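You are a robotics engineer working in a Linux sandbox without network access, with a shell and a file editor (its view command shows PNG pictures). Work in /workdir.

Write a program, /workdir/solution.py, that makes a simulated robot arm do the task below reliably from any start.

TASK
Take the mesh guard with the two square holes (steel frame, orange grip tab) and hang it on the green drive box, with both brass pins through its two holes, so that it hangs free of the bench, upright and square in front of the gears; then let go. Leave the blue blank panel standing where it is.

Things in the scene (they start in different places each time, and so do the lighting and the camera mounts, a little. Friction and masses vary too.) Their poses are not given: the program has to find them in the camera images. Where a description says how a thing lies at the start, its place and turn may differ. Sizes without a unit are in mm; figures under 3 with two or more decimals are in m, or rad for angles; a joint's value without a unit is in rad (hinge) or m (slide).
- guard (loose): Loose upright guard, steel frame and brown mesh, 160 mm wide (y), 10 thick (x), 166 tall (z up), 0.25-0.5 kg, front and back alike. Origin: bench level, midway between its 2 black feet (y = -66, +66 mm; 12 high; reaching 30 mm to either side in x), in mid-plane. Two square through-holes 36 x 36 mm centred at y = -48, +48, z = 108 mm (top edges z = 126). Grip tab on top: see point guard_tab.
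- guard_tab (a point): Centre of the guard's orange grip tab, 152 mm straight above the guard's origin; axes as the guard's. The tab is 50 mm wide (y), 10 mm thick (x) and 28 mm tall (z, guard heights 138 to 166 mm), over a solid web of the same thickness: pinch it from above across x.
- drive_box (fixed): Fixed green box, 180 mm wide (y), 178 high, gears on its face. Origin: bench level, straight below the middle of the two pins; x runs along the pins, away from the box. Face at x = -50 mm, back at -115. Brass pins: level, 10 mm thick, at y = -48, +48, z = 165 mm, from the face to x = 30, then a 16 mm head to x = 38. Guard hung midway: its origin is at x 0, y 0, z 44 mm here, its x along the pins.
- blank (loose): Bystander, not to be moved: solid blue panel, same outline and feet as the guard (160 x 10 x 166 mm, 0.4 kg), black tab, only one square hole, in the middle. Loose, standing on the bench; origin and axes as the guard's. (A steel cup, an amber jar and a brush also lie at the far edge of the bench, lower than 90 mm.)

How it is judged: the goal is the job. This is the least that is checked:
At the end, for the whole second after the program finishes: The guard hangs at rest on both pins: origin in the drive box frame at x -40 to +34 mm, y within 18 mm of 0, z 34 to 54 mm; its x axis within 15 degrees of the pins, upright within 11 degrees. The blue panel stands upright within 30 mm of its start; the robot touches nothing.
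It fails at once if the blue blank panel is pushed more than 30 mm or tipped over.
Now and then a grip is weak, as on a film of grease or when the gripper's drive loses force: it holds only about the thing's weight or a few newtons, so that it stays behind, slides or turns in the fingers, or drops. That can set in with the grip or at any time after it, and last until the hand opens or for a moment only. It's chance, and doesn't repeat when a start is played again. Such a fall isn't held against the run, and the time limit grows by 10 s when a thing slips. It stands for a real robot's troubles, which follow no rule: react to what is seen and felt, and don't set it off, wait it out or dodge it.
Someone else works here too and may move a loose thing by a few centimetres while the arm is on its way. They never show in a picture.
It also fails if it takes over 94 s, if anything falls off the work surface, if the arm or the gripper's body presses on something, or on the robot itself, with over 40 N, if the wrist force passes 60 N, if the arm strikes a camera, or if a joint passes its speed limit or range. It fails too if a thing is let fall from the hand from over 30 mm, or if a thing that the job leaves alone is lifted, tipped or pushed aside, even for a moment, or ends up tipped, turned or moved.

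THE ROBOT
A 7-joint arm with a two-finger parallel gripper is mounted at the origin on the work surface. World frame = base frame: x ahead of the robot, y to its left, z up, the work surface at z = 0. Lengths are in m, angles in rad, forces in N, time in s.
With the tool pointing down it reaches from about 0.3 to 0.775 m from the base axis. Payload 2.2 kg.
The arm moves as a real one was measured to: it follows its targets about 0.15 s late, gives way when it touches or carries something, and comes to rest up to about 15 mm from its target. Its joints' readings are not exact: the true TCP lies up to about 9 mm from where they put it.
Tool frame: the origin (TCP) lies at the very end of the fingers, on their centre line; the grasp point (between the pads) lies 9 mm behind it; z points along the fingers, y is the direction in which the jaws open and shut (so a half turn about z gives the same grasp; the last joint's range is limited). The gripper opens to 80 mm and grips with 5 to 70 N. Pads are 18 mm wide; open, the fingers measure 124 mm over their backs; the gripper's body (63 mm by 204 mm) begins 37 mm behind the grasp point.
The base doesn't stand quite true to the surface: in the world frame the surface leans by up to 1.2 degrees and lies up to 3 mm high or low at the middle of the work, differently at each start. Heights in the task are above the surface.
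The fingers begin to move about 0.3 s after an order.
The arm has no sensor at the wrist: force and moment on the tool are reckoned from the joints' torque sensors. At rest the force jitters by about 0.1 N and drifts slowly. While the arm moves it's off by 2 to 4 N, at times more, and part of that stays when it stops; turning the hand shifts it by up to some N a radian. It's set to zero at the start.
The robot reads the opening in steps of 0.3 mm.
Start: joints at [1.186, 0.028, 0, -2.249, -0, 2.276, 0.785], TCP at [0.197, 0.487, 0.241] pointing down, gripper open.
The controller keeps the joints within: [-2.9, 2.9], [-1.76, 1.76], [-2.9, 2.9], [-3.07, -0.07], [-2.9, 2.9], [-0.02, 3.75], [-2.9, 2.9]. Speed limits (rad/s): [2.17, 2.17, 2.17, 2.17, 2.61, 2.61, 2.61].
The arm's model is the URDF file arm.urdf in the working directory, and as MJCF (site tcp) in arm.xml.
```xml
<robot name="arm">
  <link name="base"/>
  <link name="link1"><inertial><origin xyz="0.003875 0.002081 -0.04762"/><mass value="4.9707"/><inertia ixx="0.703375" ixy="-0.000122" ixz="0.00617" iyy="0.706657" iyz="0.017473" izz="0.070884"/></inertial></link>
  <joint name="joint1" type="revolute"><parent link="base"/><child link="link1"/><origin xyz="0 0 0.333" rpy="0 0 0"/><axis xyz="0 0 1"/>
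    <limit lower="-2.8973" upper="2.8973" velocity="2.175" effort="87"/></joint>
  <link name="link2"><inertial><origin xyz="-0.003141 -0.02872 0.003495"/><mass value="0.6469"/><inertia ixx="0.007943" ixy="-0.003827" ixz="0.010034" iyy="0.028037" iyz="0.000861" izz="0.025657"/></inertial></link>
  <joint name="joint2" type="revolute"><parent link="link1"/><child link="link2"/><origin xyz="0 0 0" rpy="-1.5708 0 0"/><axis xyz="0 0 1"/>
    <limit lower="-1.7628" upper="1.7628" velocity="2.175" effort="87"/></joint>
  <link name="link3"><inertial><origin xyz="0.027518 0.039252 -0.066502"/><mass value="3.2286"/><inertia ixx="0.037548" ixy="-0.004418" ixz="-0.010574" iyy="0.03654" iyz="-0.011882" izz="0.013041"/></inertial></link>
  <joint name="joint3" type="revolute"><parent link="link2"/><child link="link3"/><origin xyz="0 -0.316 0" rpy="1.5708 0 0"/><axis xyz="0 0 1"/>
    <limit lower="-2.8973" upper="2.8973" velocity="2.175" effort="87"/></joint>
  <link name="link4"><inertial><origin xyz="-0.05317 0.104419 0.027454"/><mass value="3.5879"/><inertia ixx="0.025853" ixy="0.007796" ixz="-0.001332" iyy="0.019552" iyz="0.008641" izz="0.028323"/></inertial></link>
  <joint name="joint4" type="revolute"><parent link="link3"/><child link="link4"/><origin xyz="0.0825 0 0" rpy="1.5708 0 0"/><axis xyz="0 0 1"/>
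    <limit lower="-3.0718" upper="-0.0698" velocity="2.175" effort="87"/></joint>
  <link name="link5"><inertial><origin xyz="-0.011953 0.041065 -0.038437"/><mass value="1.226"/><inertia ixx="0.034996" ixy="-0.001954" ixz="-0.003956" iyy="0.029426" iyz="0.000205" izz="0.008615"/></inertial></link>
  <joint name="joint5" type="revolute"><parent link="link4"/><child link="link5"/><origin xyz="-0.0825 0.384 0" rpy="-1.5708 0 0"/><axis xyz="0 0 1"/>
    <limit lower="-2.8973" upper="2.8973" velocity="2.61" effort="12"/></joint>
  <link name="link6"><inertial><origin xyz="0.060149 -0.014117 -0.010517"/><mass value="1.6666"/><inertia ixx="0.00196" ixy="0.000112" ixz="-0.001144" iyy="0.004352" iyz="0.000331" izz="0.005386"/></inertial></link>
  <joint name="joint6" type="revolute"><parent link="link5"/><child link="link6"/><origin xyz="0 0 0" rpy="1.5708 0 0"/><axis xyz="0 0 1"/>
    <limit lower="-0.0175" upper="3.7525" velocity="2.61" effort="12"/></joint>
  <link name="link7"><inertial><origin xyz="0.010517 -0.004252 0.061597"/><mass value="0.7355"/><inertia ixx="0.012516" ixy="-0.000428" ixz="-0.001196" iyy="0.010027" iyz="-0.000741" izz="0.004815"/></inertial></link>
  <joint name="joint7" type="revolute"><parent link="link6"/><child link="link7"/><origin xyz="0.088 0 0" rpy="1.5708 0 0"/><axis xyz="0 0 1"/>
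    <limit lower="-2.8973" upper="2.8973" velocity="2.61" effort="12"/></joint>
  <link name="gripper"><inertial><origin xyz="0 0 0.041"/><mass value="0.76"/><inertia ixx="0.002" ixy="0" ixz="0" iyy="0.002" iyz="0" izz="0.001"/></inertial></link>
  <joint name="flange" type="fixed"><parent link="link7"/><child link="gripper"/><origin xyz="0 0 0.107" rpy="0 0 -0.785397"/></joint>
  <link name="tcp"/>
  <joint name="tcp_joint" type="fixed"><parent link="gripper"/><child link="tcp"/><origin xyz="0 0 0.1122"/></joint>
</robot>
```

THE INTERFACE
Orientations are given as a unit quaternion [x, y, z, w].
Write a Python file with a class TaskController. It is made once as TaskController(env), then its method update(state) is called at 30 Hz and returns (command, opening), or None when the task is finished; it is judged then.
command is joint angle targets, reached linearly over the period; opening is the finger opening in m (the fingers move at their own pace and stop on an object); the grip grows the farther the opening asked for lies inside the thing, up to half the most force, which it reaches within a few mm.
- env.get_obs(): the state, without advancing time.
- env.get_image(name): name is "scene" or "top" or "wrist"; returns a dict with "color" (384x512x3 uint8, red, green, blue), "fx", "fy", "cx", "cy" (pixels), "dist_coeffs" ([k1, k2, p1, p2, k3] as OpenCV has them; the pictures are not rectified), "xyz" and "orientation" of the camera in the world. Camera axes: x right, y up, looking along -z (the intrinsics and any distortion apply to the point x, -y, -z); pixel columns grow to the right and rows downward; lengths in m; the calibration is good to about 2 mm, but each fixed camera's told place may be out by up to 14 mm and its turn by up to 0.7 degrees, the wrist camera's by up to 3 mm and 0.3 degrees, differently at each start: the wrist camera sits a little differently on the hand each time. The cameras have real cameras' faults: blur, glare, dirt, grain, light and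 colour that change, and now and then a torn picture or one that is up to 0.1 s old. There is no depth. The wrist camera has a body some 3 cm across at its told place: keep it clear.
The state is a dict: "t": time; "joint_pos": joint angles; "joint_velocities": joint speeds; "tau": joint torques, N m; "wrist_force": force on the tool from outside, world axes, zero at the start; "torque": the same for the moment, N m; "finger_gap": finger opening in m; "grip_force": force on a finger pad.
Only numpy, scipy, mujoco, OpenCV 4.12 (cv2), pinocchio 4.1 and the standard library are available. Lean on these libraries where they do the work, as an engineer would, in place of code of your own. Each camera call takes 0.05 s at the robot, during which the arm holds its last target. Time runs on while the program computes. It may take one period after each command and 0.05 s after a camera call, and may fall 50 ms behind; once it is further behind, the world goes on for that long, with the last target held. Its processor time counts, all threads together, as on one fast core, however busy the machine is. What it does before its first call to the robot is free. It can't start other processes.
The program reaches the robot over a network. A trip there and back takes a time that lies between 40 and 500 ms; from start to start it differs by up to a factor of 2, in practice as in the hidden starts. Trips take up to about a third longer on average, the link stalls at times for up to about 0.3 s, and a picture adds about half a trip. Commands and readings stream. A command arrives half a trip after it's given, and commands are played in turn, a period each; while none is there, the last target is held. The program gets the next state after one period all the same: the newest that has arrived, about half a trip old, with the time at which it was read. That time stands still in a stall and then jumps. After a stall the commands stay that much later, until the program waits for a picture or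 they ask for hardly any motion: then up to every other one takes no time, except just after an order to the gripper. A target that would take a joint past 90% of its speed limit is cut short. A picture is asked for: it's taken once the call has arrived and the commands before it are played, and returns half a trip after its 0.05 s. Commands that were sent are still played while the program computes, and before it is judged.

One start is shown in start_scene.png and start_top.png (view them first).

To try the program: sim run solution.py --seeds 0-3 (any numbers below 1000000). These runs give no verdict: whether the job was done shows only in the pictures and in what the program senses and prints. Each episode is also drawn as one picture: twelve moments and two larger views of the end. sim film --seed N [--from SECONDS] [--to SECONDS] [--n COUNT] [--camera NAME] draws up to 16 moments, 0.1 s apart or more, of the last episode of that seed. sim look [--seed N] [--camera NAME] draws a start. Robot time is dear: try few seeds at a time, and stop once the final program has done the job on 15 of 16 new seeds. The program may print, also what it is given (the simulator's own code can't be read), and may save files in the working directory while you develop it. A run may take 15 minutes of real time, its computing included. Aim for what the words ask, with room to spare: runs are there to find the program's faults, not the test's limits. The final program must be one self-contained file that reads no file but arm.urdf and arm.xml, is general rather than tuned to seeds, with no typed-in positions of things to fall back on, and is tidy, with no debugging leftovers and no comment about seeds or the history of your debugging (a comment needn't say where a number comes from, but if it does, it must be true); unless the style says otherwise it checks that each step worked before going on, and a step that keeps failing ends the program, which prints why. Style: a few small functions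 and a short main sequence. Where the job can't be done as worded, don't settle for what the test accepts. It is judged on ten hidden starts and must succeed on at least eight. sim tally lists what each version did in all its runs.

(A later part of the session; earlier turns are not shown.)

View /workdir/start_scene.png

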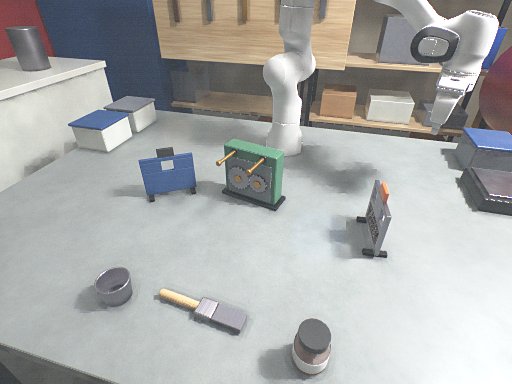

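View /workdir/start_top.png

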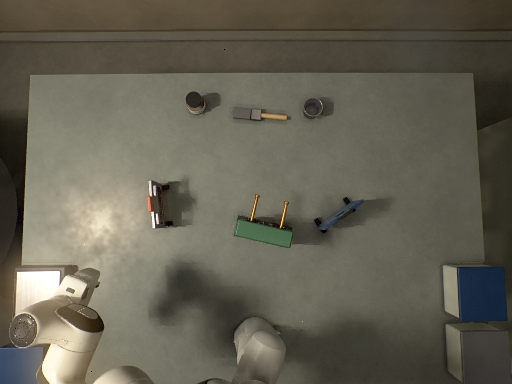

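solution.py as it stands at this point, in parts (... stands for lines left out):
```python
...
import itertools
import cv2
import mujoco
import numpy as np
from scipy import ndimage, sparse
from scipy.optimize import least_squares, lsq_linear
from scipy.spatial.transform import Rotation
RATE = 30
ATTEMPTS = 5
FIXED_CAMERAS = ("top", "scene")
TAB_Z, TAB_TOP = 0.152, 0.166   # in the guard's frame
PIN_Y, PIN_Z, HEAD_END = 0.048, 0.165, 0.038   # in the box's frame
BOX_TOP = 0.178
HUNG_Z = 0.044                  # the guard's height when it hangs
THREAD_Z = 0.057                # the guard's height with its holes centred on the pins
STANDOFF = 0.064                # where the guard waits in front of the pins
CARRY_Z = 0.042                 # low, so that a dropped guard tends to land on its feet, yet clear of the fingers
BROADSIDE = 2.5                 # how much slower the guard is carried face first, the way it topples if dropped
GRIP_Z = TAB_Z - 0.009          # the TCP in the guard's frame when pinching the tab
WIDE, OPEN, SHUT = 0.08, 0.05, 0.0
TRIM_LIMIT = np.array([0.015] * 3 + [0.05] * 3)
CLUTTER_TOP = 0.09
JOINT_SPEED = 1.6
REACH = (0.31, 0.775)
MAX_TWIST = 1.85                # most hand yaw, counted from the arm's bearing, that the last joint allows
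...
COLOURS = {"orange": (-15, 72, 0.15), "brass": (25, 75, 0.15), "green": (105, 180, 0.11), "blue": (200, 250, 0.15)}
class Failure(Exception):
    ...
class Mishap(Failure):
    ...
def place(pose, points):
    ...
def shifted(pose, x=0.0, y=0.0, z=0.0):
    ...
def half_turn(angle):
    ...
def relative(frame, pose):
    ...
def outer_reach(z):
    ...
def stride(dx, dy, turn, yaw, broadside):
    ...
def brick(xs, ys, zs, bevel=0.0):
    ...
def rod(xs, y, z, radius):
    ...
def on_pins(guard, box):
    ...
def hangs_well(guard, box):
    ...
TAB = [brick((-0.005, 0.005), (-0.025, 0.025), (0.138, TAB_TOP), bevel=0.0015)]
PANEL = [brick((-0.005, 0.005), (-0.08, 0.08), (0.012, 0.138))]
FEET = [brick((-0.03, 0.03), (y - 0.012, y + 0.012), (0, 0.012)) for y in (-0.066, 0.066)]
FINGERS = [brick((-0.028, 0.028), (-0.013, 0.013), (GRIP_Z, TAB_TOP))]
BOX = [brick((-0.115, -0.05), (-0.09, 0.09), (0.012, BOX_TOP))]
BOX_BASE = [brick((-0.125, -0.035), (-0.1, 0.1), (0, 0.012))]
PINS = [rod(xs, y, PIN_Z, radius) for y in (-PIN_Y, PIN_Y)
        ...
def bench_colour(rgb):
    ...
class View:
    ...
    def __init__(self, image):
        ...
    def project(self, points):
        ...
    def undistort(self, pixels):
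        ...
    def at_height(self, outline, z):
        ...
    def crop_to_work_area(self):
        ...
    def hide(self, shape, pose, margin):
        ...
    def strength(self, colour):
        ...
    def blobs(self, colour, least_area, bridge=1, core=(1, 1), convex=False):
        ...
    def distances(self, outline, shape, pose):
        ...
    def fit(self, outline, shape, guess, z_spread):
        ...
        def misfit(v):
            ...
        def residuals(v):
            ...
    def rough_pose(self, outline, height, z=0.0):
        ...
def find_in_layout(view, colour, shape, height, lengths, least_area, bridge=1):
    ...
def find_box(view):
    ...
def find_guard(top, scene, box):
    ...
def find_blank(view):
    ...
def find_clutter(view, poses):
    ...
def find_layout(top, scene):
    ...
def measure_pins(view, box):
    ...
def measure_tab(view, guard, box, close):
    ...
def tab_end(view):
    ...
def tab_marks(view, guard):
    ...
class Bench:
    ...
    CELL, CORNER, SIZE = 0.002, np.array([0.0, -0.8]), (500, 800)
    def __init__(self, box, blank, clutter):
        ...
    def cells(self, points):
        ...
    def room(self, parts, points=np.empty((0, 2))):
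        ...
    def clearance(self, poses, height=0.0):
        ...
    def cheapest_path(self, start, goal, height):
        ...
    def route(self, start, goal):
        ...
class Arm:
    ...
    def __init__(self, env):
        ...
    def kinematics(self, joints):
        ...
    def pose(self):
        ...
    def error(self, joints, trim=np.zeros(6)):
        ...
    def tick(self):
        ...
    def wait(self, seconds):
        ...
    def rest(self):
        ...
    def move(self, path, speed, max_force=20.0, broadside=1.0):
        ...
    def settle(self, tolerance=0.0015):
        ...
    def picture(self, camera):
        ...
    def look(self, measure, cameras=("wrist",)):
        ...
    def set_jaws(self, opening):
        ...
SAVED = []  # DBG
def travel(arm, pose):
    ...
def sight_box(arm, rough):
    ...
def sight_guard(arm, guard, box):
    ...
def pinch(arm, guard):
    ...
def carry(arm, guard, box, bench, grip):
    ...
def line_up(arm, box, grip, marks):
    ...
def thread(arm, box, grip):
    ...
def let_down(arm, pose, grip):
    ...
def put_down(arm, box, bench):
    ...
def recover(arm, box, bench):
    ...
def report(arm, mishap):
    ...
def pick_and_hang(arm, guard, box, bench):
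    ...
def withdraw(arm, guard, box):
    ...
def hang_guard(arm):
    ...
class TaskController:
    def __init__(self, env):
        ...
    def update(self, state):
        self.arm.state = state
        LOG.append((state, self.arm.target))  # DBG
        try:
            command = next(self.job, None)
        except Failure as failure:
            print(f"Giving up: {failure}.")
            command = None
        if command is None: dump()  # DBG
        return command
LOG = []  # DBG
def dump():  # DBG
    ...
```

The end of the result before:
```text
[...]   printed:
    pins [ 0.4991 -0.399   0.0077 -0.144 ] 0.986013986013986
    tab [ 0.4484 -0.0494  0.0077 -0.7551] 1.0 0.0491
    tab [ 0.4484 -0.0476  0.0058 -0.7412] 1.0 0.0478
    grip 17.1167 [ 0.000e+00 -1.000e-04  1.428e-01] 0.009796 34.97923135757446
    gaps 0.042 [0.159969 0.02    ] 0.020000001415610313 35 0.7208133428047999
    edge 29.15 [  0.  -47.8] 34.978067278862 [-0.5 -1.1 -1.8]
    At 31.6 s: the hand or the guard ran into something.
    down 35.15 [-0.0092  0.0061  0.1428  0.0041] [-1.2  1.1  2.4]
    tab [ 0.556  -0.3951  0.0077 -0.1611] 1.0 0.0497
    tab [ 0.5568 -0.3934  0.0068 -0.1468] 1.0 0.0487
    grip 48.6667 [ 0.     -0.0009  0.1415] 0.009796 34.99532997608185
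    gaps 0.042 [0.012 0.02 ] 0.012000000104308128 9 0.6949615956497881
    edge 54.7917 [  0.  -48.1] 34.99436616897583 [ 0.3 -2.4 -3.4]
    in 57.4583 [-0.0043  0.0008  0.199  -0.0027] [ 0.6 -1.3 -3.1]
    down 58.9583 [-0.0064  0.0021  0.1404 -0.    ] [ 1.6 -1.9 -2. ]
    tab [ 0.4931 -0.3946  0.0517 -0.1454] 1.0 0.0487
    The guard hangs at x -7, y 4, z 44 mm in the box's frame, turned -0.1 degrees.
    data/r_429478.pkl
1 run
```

```bash
cd /workdir; cp solution.py dev.py; python3 - <<'E'
import re
s=''.join(l for l in open('dev.py') if '# DBG' not in l)
s=re.sub(r'\n{4,}','\n\n\n',s).rstrip()+'\n'
s=s.replace('''            command = next(self.job, None)
''','''            return next(self.job, None)
''').replace('''            command = None
        return command
''','''            return None
''')
open('solution.py','w').write(s)
E
wc -l solution.py; awk 'length>121' solution.py; grep -n 'print\|SAVED\|LOG' solution.py; sed -n 300,470p solution.py; sim run solution.py --seeds 1000-1007
```

```text
731 solution.py
674:    print(f"At {arm.state['t']:.1f} s: {mishap}.")
695:    print(f"The guard hangs at x {1e3 * x:.0f}, y {1e3 * y:.0f}, z {1e3 * z:.0f} mm in the box's frame, "
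730:            print(f"Giving up: {failure}.")
        if length > 0.06 and abs(x) < 0.05 and abs(y) < 0.1 and abs(turn) > 1.2:
            pins.append((pose, outline))
    if len(pins) != 2:
        raise Mishap("the wrist camera does not show both pins")
    (a, b), outlines = zip(*pins)
    guess = np.append((a + b)[:3] / 2, box[3])
    pose, matched = view.fit(np.vstack(outlines), PINS, guess, z_spread=0.02)
    if matched < 0.6 or abs(pose[2]) > 0.03:
        raise Mishap("the pins do not look as they should")
    return pose


def measure_tab(view, guard, box, close):
    """Pose of the upright guard from a wrist picture of its tab. Only a close, lined-up picture gives its height."""
    if not (close and on_pins(guard, box)):    # the tab of a hung guard may overlap the pins below it
        view.hide(PINS, box, margin=4)
    for outline in view.blobs("orange", 400, bridge=3, core=(27, 9) if close else (7, 7))[:3]:
        guess, length = view.rough_pose(outline, TAB_TOP, guard[2])
        if 0.035 < length < 0.075 and np.median(view.distances(outline, PINS, box)) > 6:
            pose, matched = view.fit(outline, TAB, guess, z_spread=0.02 if close else 1e-4)
            standing = abs(pose[2] - box[2]) < 0.008 + 0.025 * np.linalg.norm(pose[:2] - box[:2])
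            if (matched > 0.7 and (standing or on_pins(pose, box))) if close else matched > 0.4:
                return np.append(pose[:3], guard[3] + half_turn(pose[3] - guard[3]))
    raise Mishap("the wrist camera does not show the guard standing or hanging")


def tab_end(view):
    """Pixel of the near end of the tab between the fingers: its upper or its lower edge, as the light falls."""
    orange = view.strength("orange")
    across = ndimage.uniform_filter1d(orange[240:300].mean(axis=0), 25)
    if across.max() < COLOURS["orange"][2]:
        raise Mishap("the tab is not between the fingers")
    column = int(np.median(np.flatnonzero(across > 0.8 * across.max())))
    along = orange[:300, max(column - 6, 0):column + 7].mean(axis=1)
    return view.undistort([column, np.argmax(ndimage.gaussian_filter1d(along, 2, order=1))])[0]


def tab_marks(view, guard):
    """Pixels of both edges of the tab's near end, having checked that the tab is where it was measured."""
    marks = view.project(place(guard, [[0, 0.025, 0.138], [0, 0.025, TAB_TOP]]))
    miss = min(tab_end(view) - marks, key=np.linalg.norm)
    if np.linalg.norm(miss) > 12:
        raise Mishap("the tab is no longer where it was measured")
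    return marks + miss


# ---------------------------------------------------------------- route

class Bench:
    """Maps of the free room around the things on the bench, seen from above."""
    CELL, CORNER, SIZE = 0.002, np.array([0.0, -0.8]), (500, 800)

    def __init__(self, box, blank, clutter):
        tall = [place(box, part) for part in BOX + BOX_BASE] + [place(blank, part) for part in PANEL + FEET]
        self.around_tall = self.room(tall)
        self.around_pins = self.room([place(box, part) for part in PINS])
        self.around_clutter = self.room([], clutter) - 0.01     # its outline is less sure

    def cells(self, points):
        return np.clip(np.rint((points - self.CORNER) / self.CELL).astype(np.int32), 0, np.array(self.SIZE) - 1)

    def room(self, parts, points=np.empty((0, 2))):
        free = np.ones(self.SIZE, np.uint8)
        for part in parts:
            cv2.fillConvexPoly(free, cv2.convexHull(self.cells(part[:, :2])[:, ::-1].astype(np.int32)), 0)
        free[tuple(self.cells(points).T)] = 0
        return np.minimum(cv2.distanceTransform(free, cv2.DIST_L2, 5) * self.CELL, 1.0)

    def clearance(self, poses, height=0.0):
        """Least gap between the guard, held at a height, and anything else, for rows of [x, y, yaw]."""
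        if height > BOX_TOP:
            return np.ones(len(poses))
        beside_feet = self.around_tall if height > CLUTTER_TOP else np.minimum(self.around_tall, self.around_clutter)
        upper = [(x, y) for x in (-0.005, 0.005) for y in np.linspace(-0.08, 0.08, 11)] + [*FINGERS[0][::2, :2]]
        feet = np.vstack(FEET)[::2, :2]
        c, s = np.cos(poses[:, 2]), np.sin(poses[:, 2])
        gap = np.full(len(poses), np.inf)
        for points, room in ((upper, np.minimum(beside_feet, self.around_pins)), (feet, beside_feet)):
            for x, y in points:
                spots = poses[:, :2] + np.column_stack([c * x - s * y, s * x + c * y])
                gap = np.minimum(gap, room[tuple(self.cells(spots).T)])
        return gap

    def cheapest_path(self, start, goal, height):
        """Rows of [x, y, yaw] from start to goal, trading length against clearance on a lattice."""
        step, margin = np.array([0.015, 0.015, 0.2]), np.array([0.22, 0.1, 1.2])
        lowest = np.floor((np.minimum(start, goal) - margin - start) / step).astype(int)
        counts = np.ceil((np.maximum(start, goal) + margin - start) / step).astype(int) - lowest + 1
        nodes = start + (np.indices(counts).reshape(3, -1).T + lowest) * step
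        radius, twist = np.hypot(nodes[:, 0], nodes[:, 1]), nodes[:, 2] - np.arctan2(nodes[:, 1], nodes[:, 0])
        cost = 1 + (0.04 / np.maximum(self.clearance(nodes, height), 0.001)) ** 3
        cost += 1e4 * ((radius < REACH[0]) | (radius > outer_reach(height + GRIP_Z)) | (twist > MAX_TWIST + 0.1))
        index = np.arange(len(nodes)).reshape(counts)
        inner, links = index[1:-1, 1:-1, 1:-1].ravel(), []
        for move in list(itertools.product((-1, 0, 1), repeat=3))[:13]:
            other = inner + np.dot(move, [counts[1] * counts[2], counts[2], 1])
            dx, dy, turn = move * step
            length = stride(dx, dy, 0.4 * turn, nodes[inner, 2], BROADSIDE)
            links.append((length * (cost[inner] + cost[other]), inner, other))
        weights, rows, columns = map(np.concatenate, zip(*links))
        graph = sparse.csr_matrix((weights, (rows, columns)), shape=(len(nodes),) * 2)
        first, last = (index[tuple(np.rint((pose - start) / step).astype(int) - lowest)] for pose in (start, goal))
        previous = sparse.csgraph.dijkstra(graph, directed=False, indices=last, return_predecessors=True)[1]
        chain = [first]
        while chain[-1] != last:
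            chain.append(previous[chain[-1]])
        path = np.vstack([[start] * 4, nodes[chain[1:-1]], [goal] * 5])
        return ndimage.gaussian_filter1d(path, 1.0, axis=0, mode="nearest", truncate=3)

    def route(self, start, goal):
        """Poses from above the start to above the goal, as low as there is room for: a low drop does least harm."""
        for height in (CARRY_Z, CLUTTER_TOP + 0.03, BOX_TOP + 0.03):
            flat = self.cheapest_path(start[[0, 1, 3]], goal[[0, 1, 3]], height)
            gaps = self.clearance(flat, height)
            if (gaps.min() > max(min(0.018, gaps[0], gaps[-1]) - 0.003, 0.001)
                    and np.hypot(flat[:, 0], flat[:, 1]).max() < outer_reach(height + GRIP_Z) + 0.005):
                return np.insert(flat, 2, np.linspace(start[2], goal[2], len(flat)) + height, axis=1)
        raise Failure("there is no free way to the front of the pins")


# ---------------------------------------------------------------- arm

class Arm:
    """Motions of the downward-pointing hand. They are generators that yield one command a period."""

    def __init__(self, env):
        self.env = env
        self.model = mujoco.MjModel.from_xml_path("arm.xml")
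        self.data = mujoco.MjData(self.model)
        self.limits = self.model.jnt_range + [0.05, -0.05]
        self.limits[3, 1] = -0.6    # short of the stretched elbow
        self.state = env.get_obs()
        self.joints = np.array(self.state["joint_pos"])
        self.target = self.pose()
        self.trim = np.zeros(6)     # added to the target to make up for friction and sag
        self.opening = WIDE
        self.trip = 0.5             # time there and back over the network
        self.holding = False        # while set, losing the guard is a mishap
        self.least_grip = 0.0       # and so is a grip weaker than this

    def kinematics(self, joints):
        self.data.qpos[:] = joints
        mujoco.mj_kinematics(self.model, self.data)
        mujoco.mj_comPos(self.model, self.data)
        return self.data.site_xpos[0].copy(), self.data.site_xmat[0].reshape(3, 3).copy()

    def pose(self):
        """The hand's pose by the joint readings."""
        position, axes = self.kinematics(self.state["joint_pos"])
        return np.append(position, np.arctan2(axes[1, 1], axes[0, 1]))

    def error(self, joints, trim=np.zeros(6)):
        """Shift and turn from the hand at these joint angles to the target."""
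        position, axes = self.kinematics(joints)
        wanted = Rotation.from_rotvec(trim[3:]) * Rotation.from_euler("xz", [np.pi, self.target[3] + np.pi / 2])
        turn = Rotation.from_matrix(wanted.as_matrix() @ axes.T).as_rotvec()
        return np.append(self.target[:3] + trim[:3] - position, turn)

    def tick(self):
        """Command the target for one period. The third joint stays put, which keeps the elbow up."""
        jacobian, free = np.zeros((6, 7)), [0, 1, 3, 4, 5, 6]
        lowest = np.maximum(self.joints - JOINT_SPEED / RATE, self.limits[:, 0])
        highest = np.minimum(self.joints + JOINT_SPEED / RATE, self.limits[:, 1])
        self.joints = self.joints.copy()
        for _ in range(2):
            error = self.error(self.joints, self.trim)
            mujoco.mj_jacSite(self.model, self.data, jacobian[:3], jacobian[3:], 0)
            bounds = (lowest - self.joints)[free], (highest - self.joints)[free]
            self.joints[free] += lsq_linear(jacobian[:, free], error, bounds, method="bvls").x
        yield self.joints, self.opening
        if self.holding and self.state["finger_gap"] < 0.005:
seed 1000: ran (40.86 s, 0.13 s of it while the program computed)
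  peaks (forces smoothed over 0.04 s; joint_speed as a share of its limit): {'wrist_N': 3.88, 'joint_speed': 0.34}; upsets: ['guard was moved 30 mm at 4.2 s']
  printed:
    The guard hangs at x -3, y -2, z 41 mm in the box's frame, turned -0.8 degrees.
seed 1001: ran (41.82 s, 0.15 s of it while the program computed)
  peaks (forces smoothed over 0.04 s; joint_speed as a share of its limit): {'wrist_N': 5.78, 'joint_speed': 0.46}; upsets: ['guard was moved 31 mm at 10.0 s']
  printed:
    The guard hangs at x -3, y -5, z 42 mm in the box's frame, turned 1.3 degrees.
seed 1002: ran (39.04 s, 0.07 s of it while the program computed)
  peaks (forces smoothed over 0.04 s; joint_speed as a share of its limit): {'wrist_N': 5.23, 'joint_speed': 0.36}
  printed:
    The guard hangs at x -6, y -5, z 44 mm in the box's frame, turned 1.2 degrees.
seed 1003: ran (43.39 s, 0.14 s of it while the program computed)
  peaks (forces smoothed over 0.04 s; joint_speed as a share of its limit): {'wrist_N': 5.19, 'joint_speed': 0.35}; upsets: ['guard was moved 34 mm at 3.5 s']
  printed:
    The guard hangs at x -6, y 6, z 44 mm in the box's frame, turned -0.0 degrees.
seed 1004: ran (42.08 s, 0.07 s of it while the program computed)
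  peaks (forces smoothed over 0.04 s; joint_speed as a share of its limit): {'wrist_N': 4.43, 'joint_speed': 0.33}; upsets: ['guard was moved 32 mm at 10.2 s']
  printed:
    The guard hangs at x -7, y -2, z 45 mm in the box's frame, turned -0.5 degrees.
seed 1005: ran (40.95 s, 0.07 s of it while the program computed)
  peaks (forces smoothed over 0.04 s; joint_speed as a share of its limit): {'wrist_N': 4.09, 'joint_speed': 0.41}
  printed:
    The guard hangs at x -6, y -2, z 44 mm in the box's frame, turned -0.5 degrees.
seed 1006: ran (47.77 s, 0.16 s of it while the program computed)
  peaks (forces smoothed over 0.04 s; joint_speed as a share of its limit): {'wrist_N': 5.36, 'joint_speed': 0.31}; upsets: ['guard was moved 27 mm at 12.7 s']
  printed:
    The guard hangs at x -6, y 4, z 43 mm in the box's frame, turned -1.1 degrees.
seed 1007: ran (41.93 s, 0.06 s of it while the program computed)
  peaks (forces smoothed over 0.04 s; joint_speed as a share of its limit): {'wrist_N': 4.91, 'joint_speed': 0.3}; upsets: ['guard was moved 19 mm at 5.3 s']
  printed:
    The guard hangs at x -7, y 2, z 44 mm in the box's frame, turned 0.4 degrees.
seed 1000 drawn, picture: /workdir/pics/film_46_1000.png
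seed 1001 drawn, picture: /workdir/pics/film_46_1001.png
seed 1002 drawn, picture: /workdir/pics/film_46_1002.png
seed 1003 drawn, picture: /workdir/pics/film_46_1003.png
seed 1004 drawn, picture: /workdir/pics/film_46_1004.png
seed 1005 drawn, picture: /workdir/pics/film_46_1005.png
seed 1006 drawn, picture: /workdir/pics/film_46_1006.png
seed 1007 drawn, picture: /workdir/pics/film_46_1007.png
8 run
```

```bash
cd /workdir; sim run solution.py --seeds 1008-1015 | grep -v drawn; python3 -c "
import cv2,glob,numpy as np
o=[]
for s in range(1000,1016):
    c=cv2.imread(glob.glob(f'pics/film_*_{s}.png')[0]); o.append(np.hstack([cv2.resize(c[450:675,900:1200],(400,300)),cv2.resize(c[675:,:600],(400,300))]))
    cv2.putText(o[-1],str(s),(10,290),0,.8,(0,255,255),2)
cv2.imwrite('m.png',np.vstack([np.hstack(o[i:i+2]) for i in range(0,8,2)]));cv2.imwrite('m2.png',np.vstack([np.hstack(o[i:i+2]) for i in range(8,16,2)]))"
```

View /workdir/m.png

View /workdir/m2.png

```text
seed 1008: ran (38.71 s, 0.07 s of it while the program computed)
  peaks (forces smoothed over 0.04 s; joint_speed as a share of its limit): {'wrist_N': 4.01, 'joint_speed': 0.39}; upsets: ['guard was moved 19 mm at 4.6 s']
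  printed:
    The guard hangs at x -8, y 5, z 43 mm in the box's frame, turned 0.6 degrees.
seed 1009: ran (39.65 s, 0.07 s of it while the program computed)
  peaks (forces smoothed over 0.04 s; joint_speed as a share of its limit): {'wrist_N': 4.41, 'joint_speed': 0.35}; upsets: ['guard was moved 32 mm at 9.0 s']
  printed:
    The guard hangs at x -8, y -3, z 43 mm in the box's frame, turned -0.5 degrees.
seed 1010: ran (41.02 s, 0.07 s of it while the program computed)
  peaks (forces smoothed over 0.04 s; joint_speed as a share of its limit): {'wrist_N': 5.65, 'joint_speed': 0.46}
  printed:
    The guard hangs at x -6, y -0, z 44 mm in the box's frame, turned -0.9 degrees.
seed 1011: ran (43.38 s, 0.06 s of it while the program computed)
  peaks (forces smoothed over 0.04 s; joint_speed as a share of its limit): {'wrist_N': 5.1, 'joint_speed': 0.36}; upsets: ['guard was moved 32 mm at 10.6 s']
  printed:
    The guard hangs at x -7, y 2, z 44 mm in the box's frame, turned 0.5 degrees.
seed 1012: ran (45.03 s, 0.07 s of it while the program computed)
  peaks (forces smoothed over 0.04 s; joint_speed as a share of its limit): {'wrist_N': 4.7, 'joint_speed': 0.38}
  printed:
    The guard hangs at x -6, y 3, z 41 mm in the box's frame, turned -1.8 degrees.
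seed 1013: ran (79.67 s, 0.36 s of it while the program computed)
  peaks (forces smoothed over 0.04 s; joint_speed as a share of its limit): {'wrist_N': 2.18, 'joint_speed': 0.35}; upsets: ['guard was moved 30 mm at 9.4 s']
  printed:
    At 13.5 s: the wrist camera does not show the guard standing or hanging.
    At 28.1 s: the wrist camera does not show the guard standing or hanging.
    At 42.6 s: the wrist camera does not show the guard standing or hanging.
    At 57.4 s: the wrist camera does not show the guard standing or hanging.
    At 72.2 s: the wrist camera does not show the guard standing or hanging.
    Giving up: the guard is not seen hanging after 5 tries.
seed 1014: ran (40.57 s, 0.07 s of it while the program computed)
  peaks (forces smoothed over 0.04 s; joint_speed as a share of its limit): {'wrist_N': 5.1, 'joint_speed': 0.36}
  printed:
    The guard hangs at x -3, y 7, z 43 mm in the box's frame, turned -1.8 degrees.
seed 1015: ran (58.85 s, 0.15 s of it while the program computed)
  peaks (forces smoothed over 0.04 s; joint_speed as a share of its limit): {'wrist_N': 4.01, 'joint_speed': 0.34}; upsets: ['guard was moved 29 mm at 10.8 s']
  printed:
    At 13.7 s: the wrist camera does not show the guard standing or hanging.
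    The guard hangs at x -3, y -8, z 41 mm in the box's frame, turned -0.1 degrees.
8 run
```

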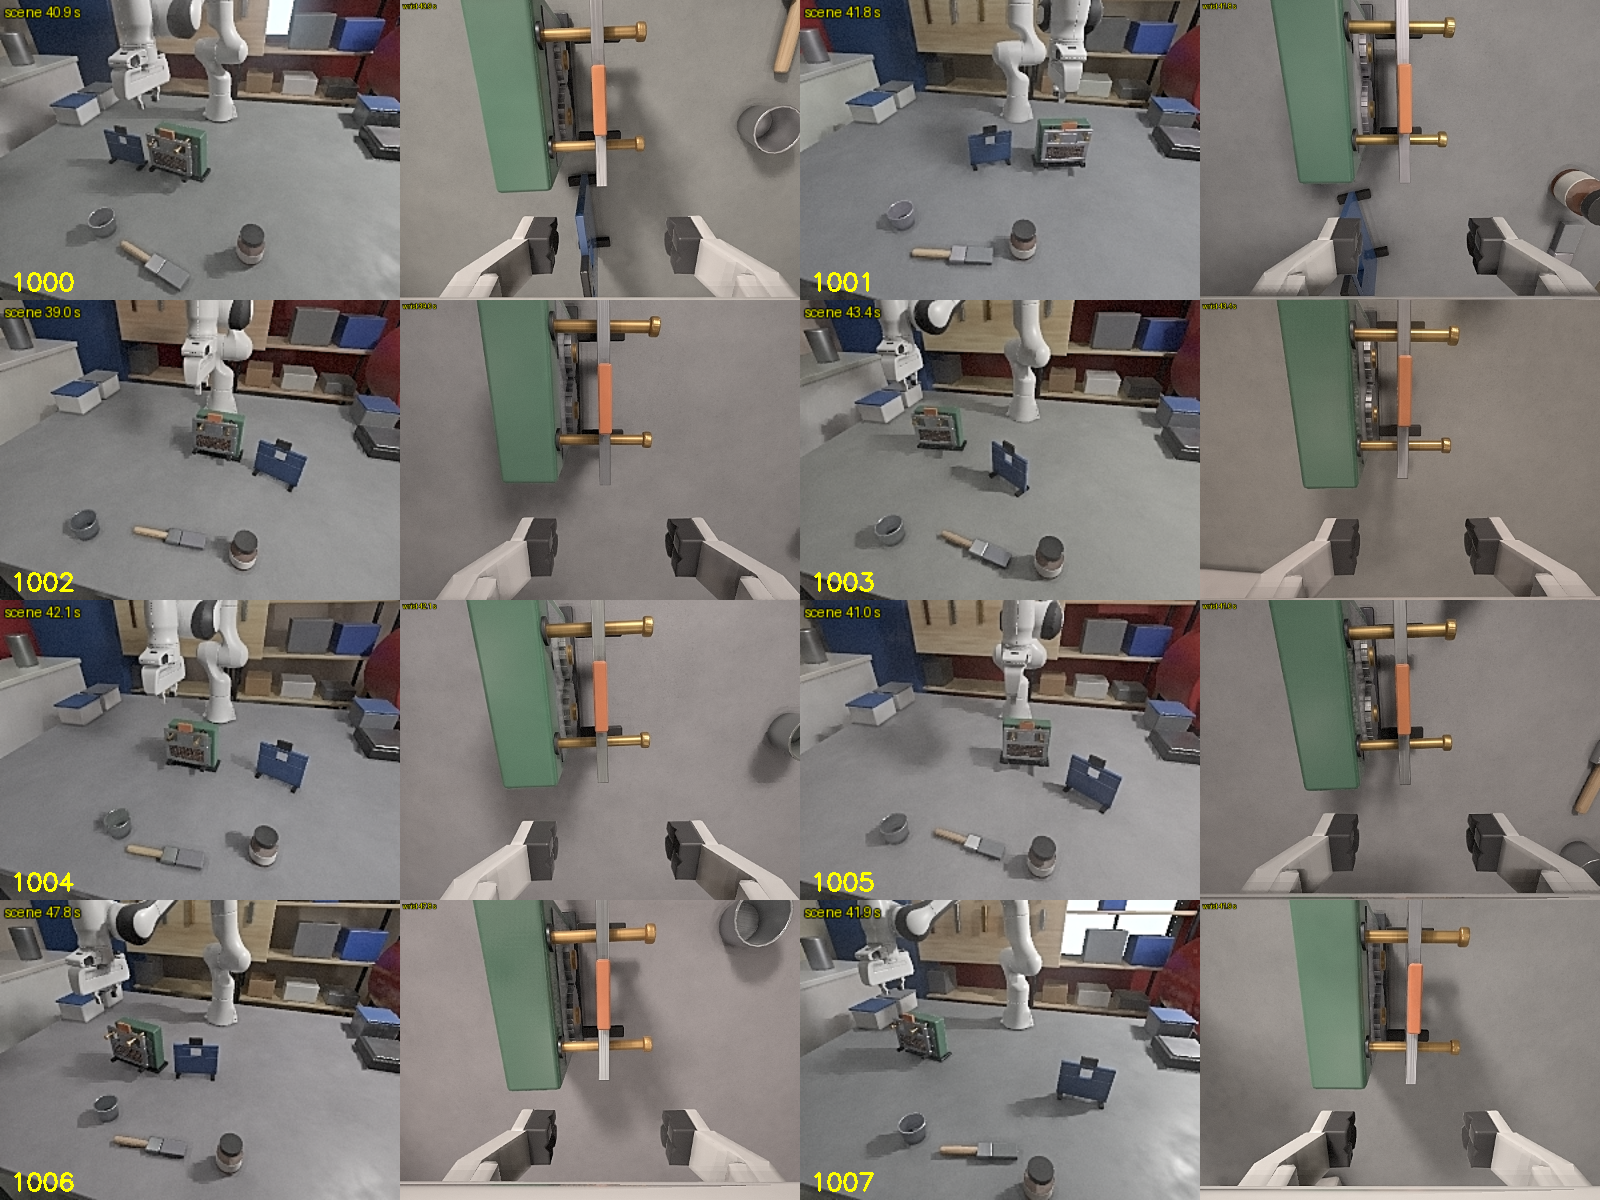

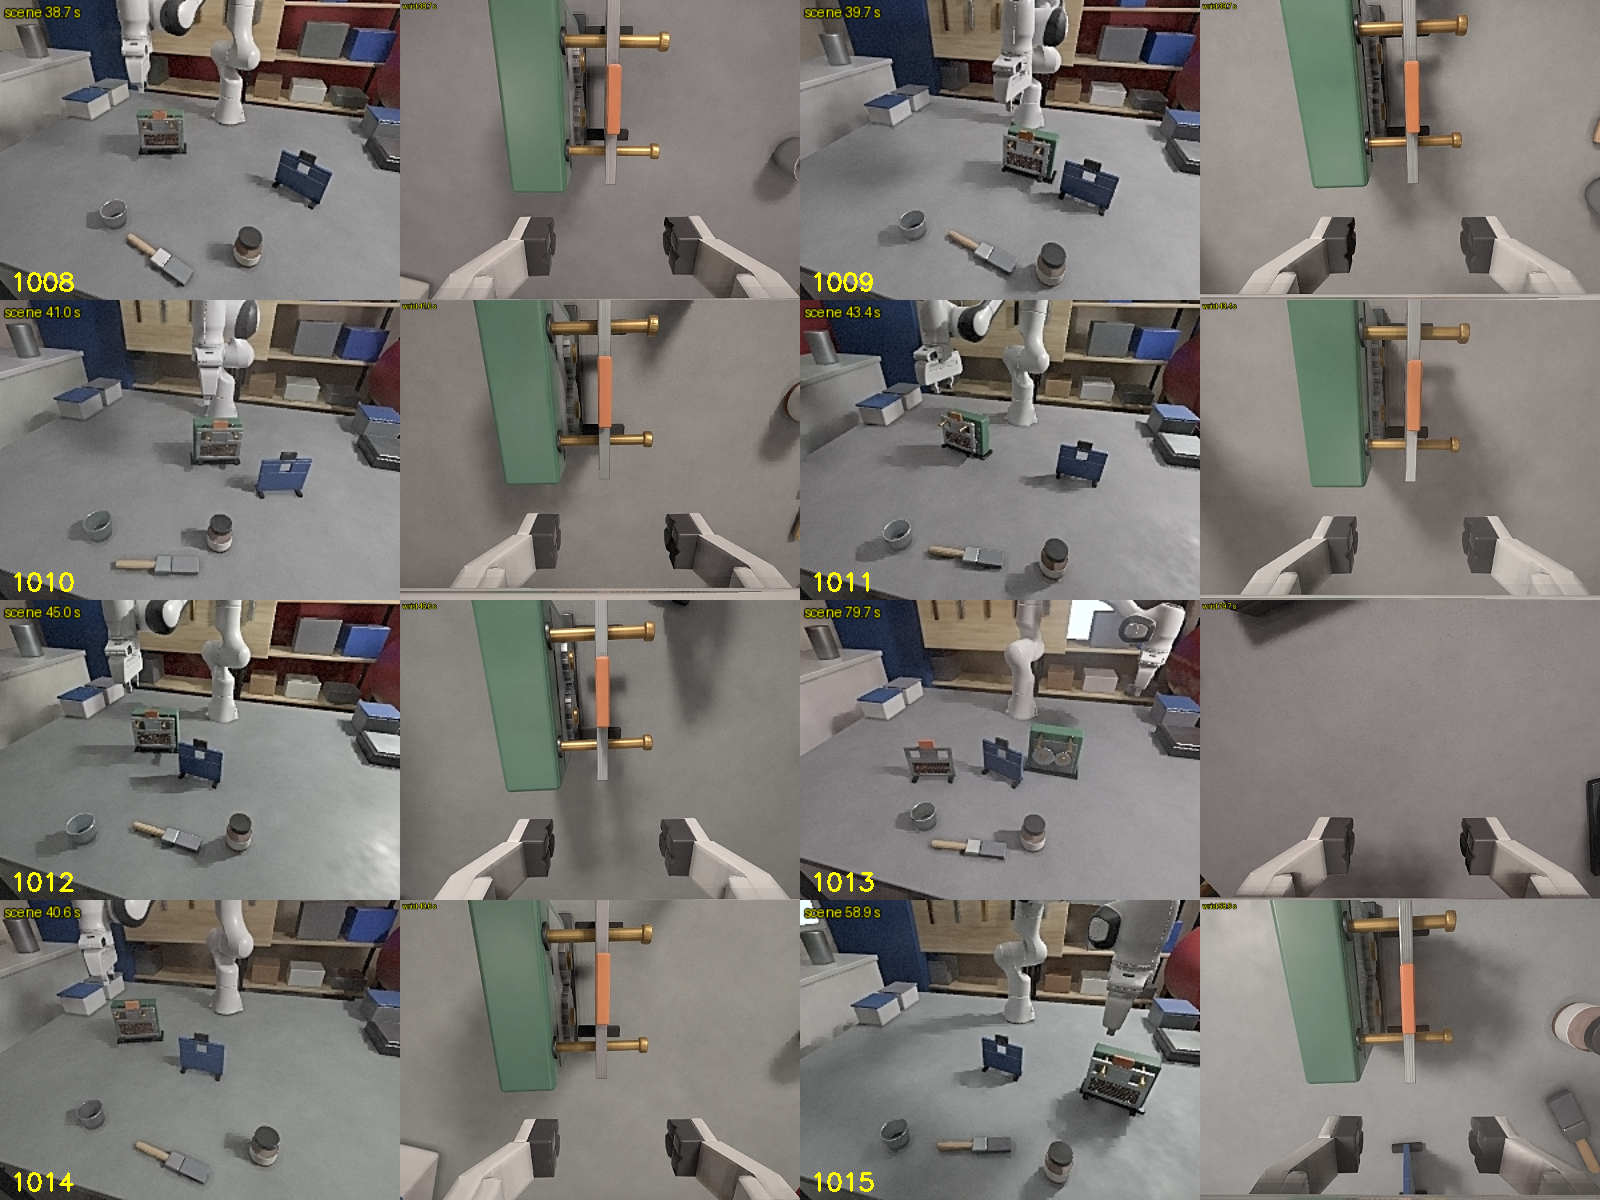

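```bash
cd /workdir; sim film --seed 1013 --from 23 --to 28 --n 8 --camera wrist; sim film --seed 1015 --from 9.5 --to 13.5 --n 4 --camera wrist; sim tally | tail -30; ls -t pics | head -3
```

```text
picture: /workdir/pics/part_1_1013.png
picture: /workdir/pics/part_2_1015.png
versions 1-2: 4 runs
version 3, solution.py: 3 runs, on seeds 1-3; peak wrist force 6 N, highest fall 0 mm, largest shift of a thing to be left alone 0 mm
version 4, solution.py: 4 runs, on seeds 1,4-6; peak wrist force 6 N, highest fall 0 mm, largest shift of a thing to be left alone 0 mm
version 5, solution.py: 4 runs, on seeds 6,9,11,14; peak wrist force 11 N, highest fall 0 mm, largest shift of a thing to be left alone 0 mm
version 6, solution.py: 4 runs, on seeds 14-15,23-24; peak wrist force 6 N, highest fall 0 mm, largest shift of a thing to be left alone 0 mm
version 7, solution.py: 8 runs, on seeds 23-24,30-35; peak wrist force 6 N, highest fall 2 mm, largest shift of a thing to be left alone 0 mm
version 8, drop_a.py: 4 runs, on seeds 30-32,34; peak wrist force 16 N, highest fall 22 mm, largest shift of a thing to be left alone 0 mm
version 9, drop_a.py: 2 runs, on seeds 30,33; peak wrist force 5 N, highest fall 18 mm, largest shift of a thing to be left alone 0 mm
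version 10, drop_b.py: 2 runs, on seeds 5,34; peak wrist force 15 N, highest fall 28 mm, largest shift of a thing to be left alone 0 mm
version 11, drop_a.py: 1 runs, on seeds 35; peak wrist force 4 N, highest fall 0 mm, largest shift of a thing to be left alone 0 mm
version 12, bump.py: 1 runs, on seeds 32; peak wrist force 19 N, highest fall 38 mm, largest shift of a thing to be left alone 0 mm
version 13, bump.py: 1 runs, on seeds 32; peak wrist force 16 N, highest fall 0 mm, largest shift of a thing to be left alone 0 mm
version 14, solution.py as it stands: 16 runs, on seeds 1000-1015; peak wrist force 6 N, highest fall 0 mm, largest shift of a thing to be left alone 0 mm
part_2_1015.png
part_1_1013.png
film_54_1015.png
```

View /workdir/pics/part_1_1013.png

View /workdir/pics/part_2_1015.png

```bash
cd /workdir; mkdir -p scratch; mv probe.py col.py tr.py off.py off2.py show.py mkdrop.py drop_a.py drop_b.py bump.py dev.py data looks m.png m2.png scratch/; rm -rf __pycache__; ls
```

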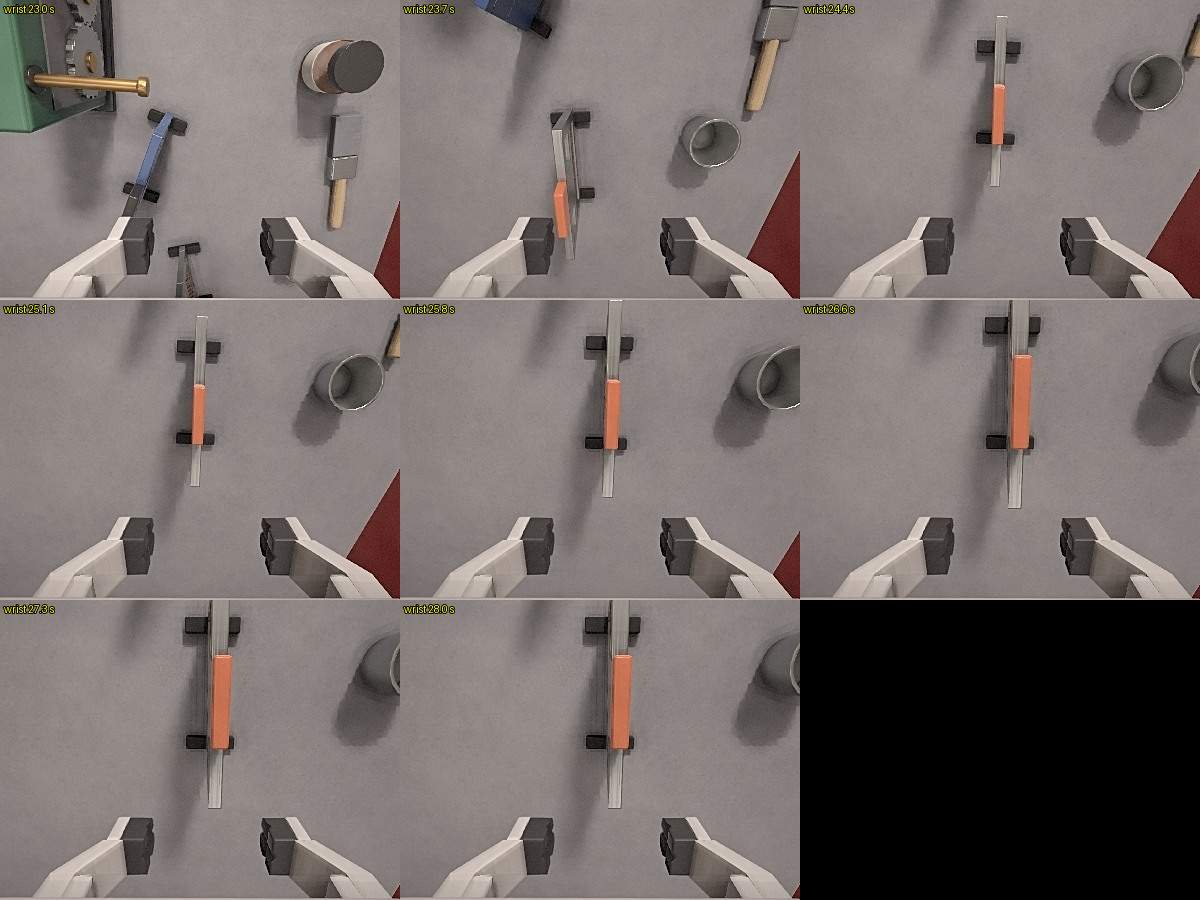

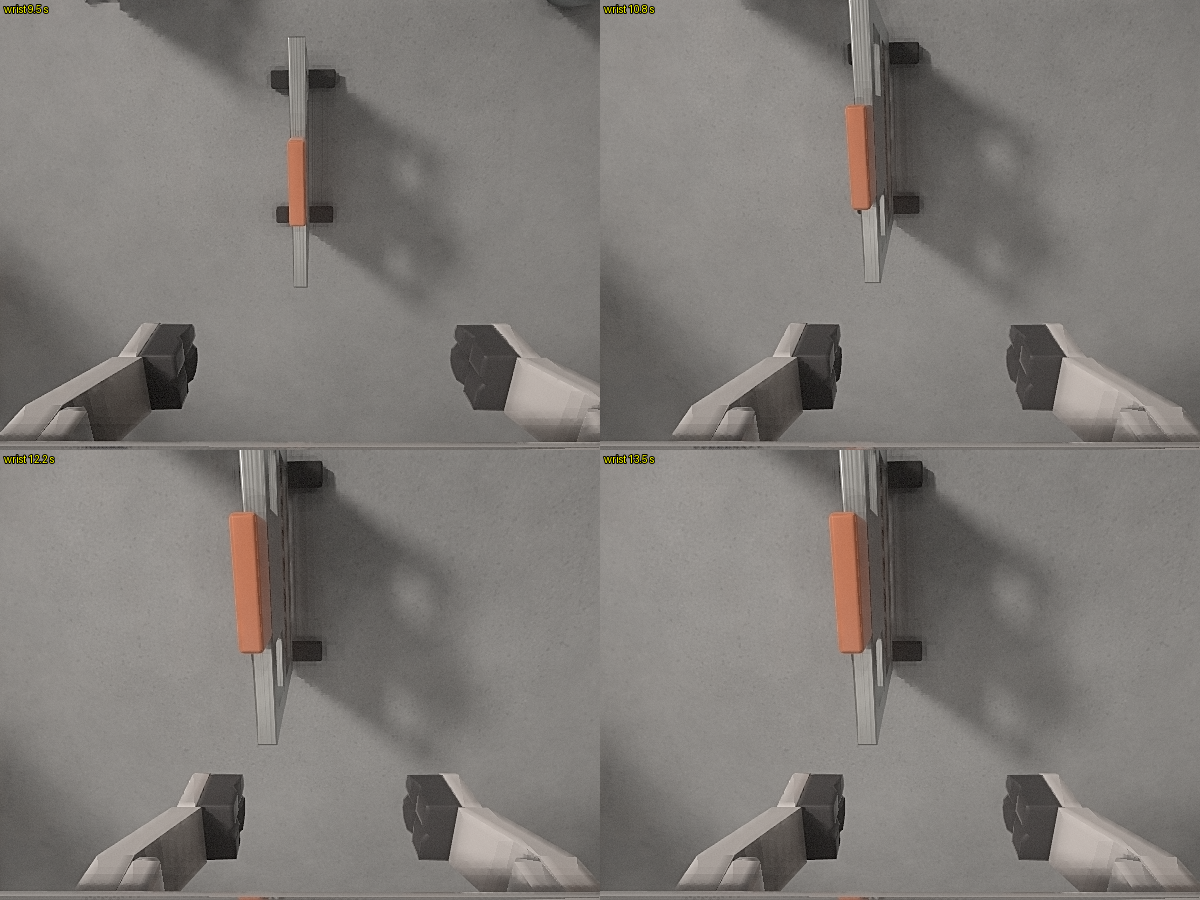

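```text
arm.urdf
arm.xml
pics
scratch
solution.py
start_scene.png
start_top.png
```

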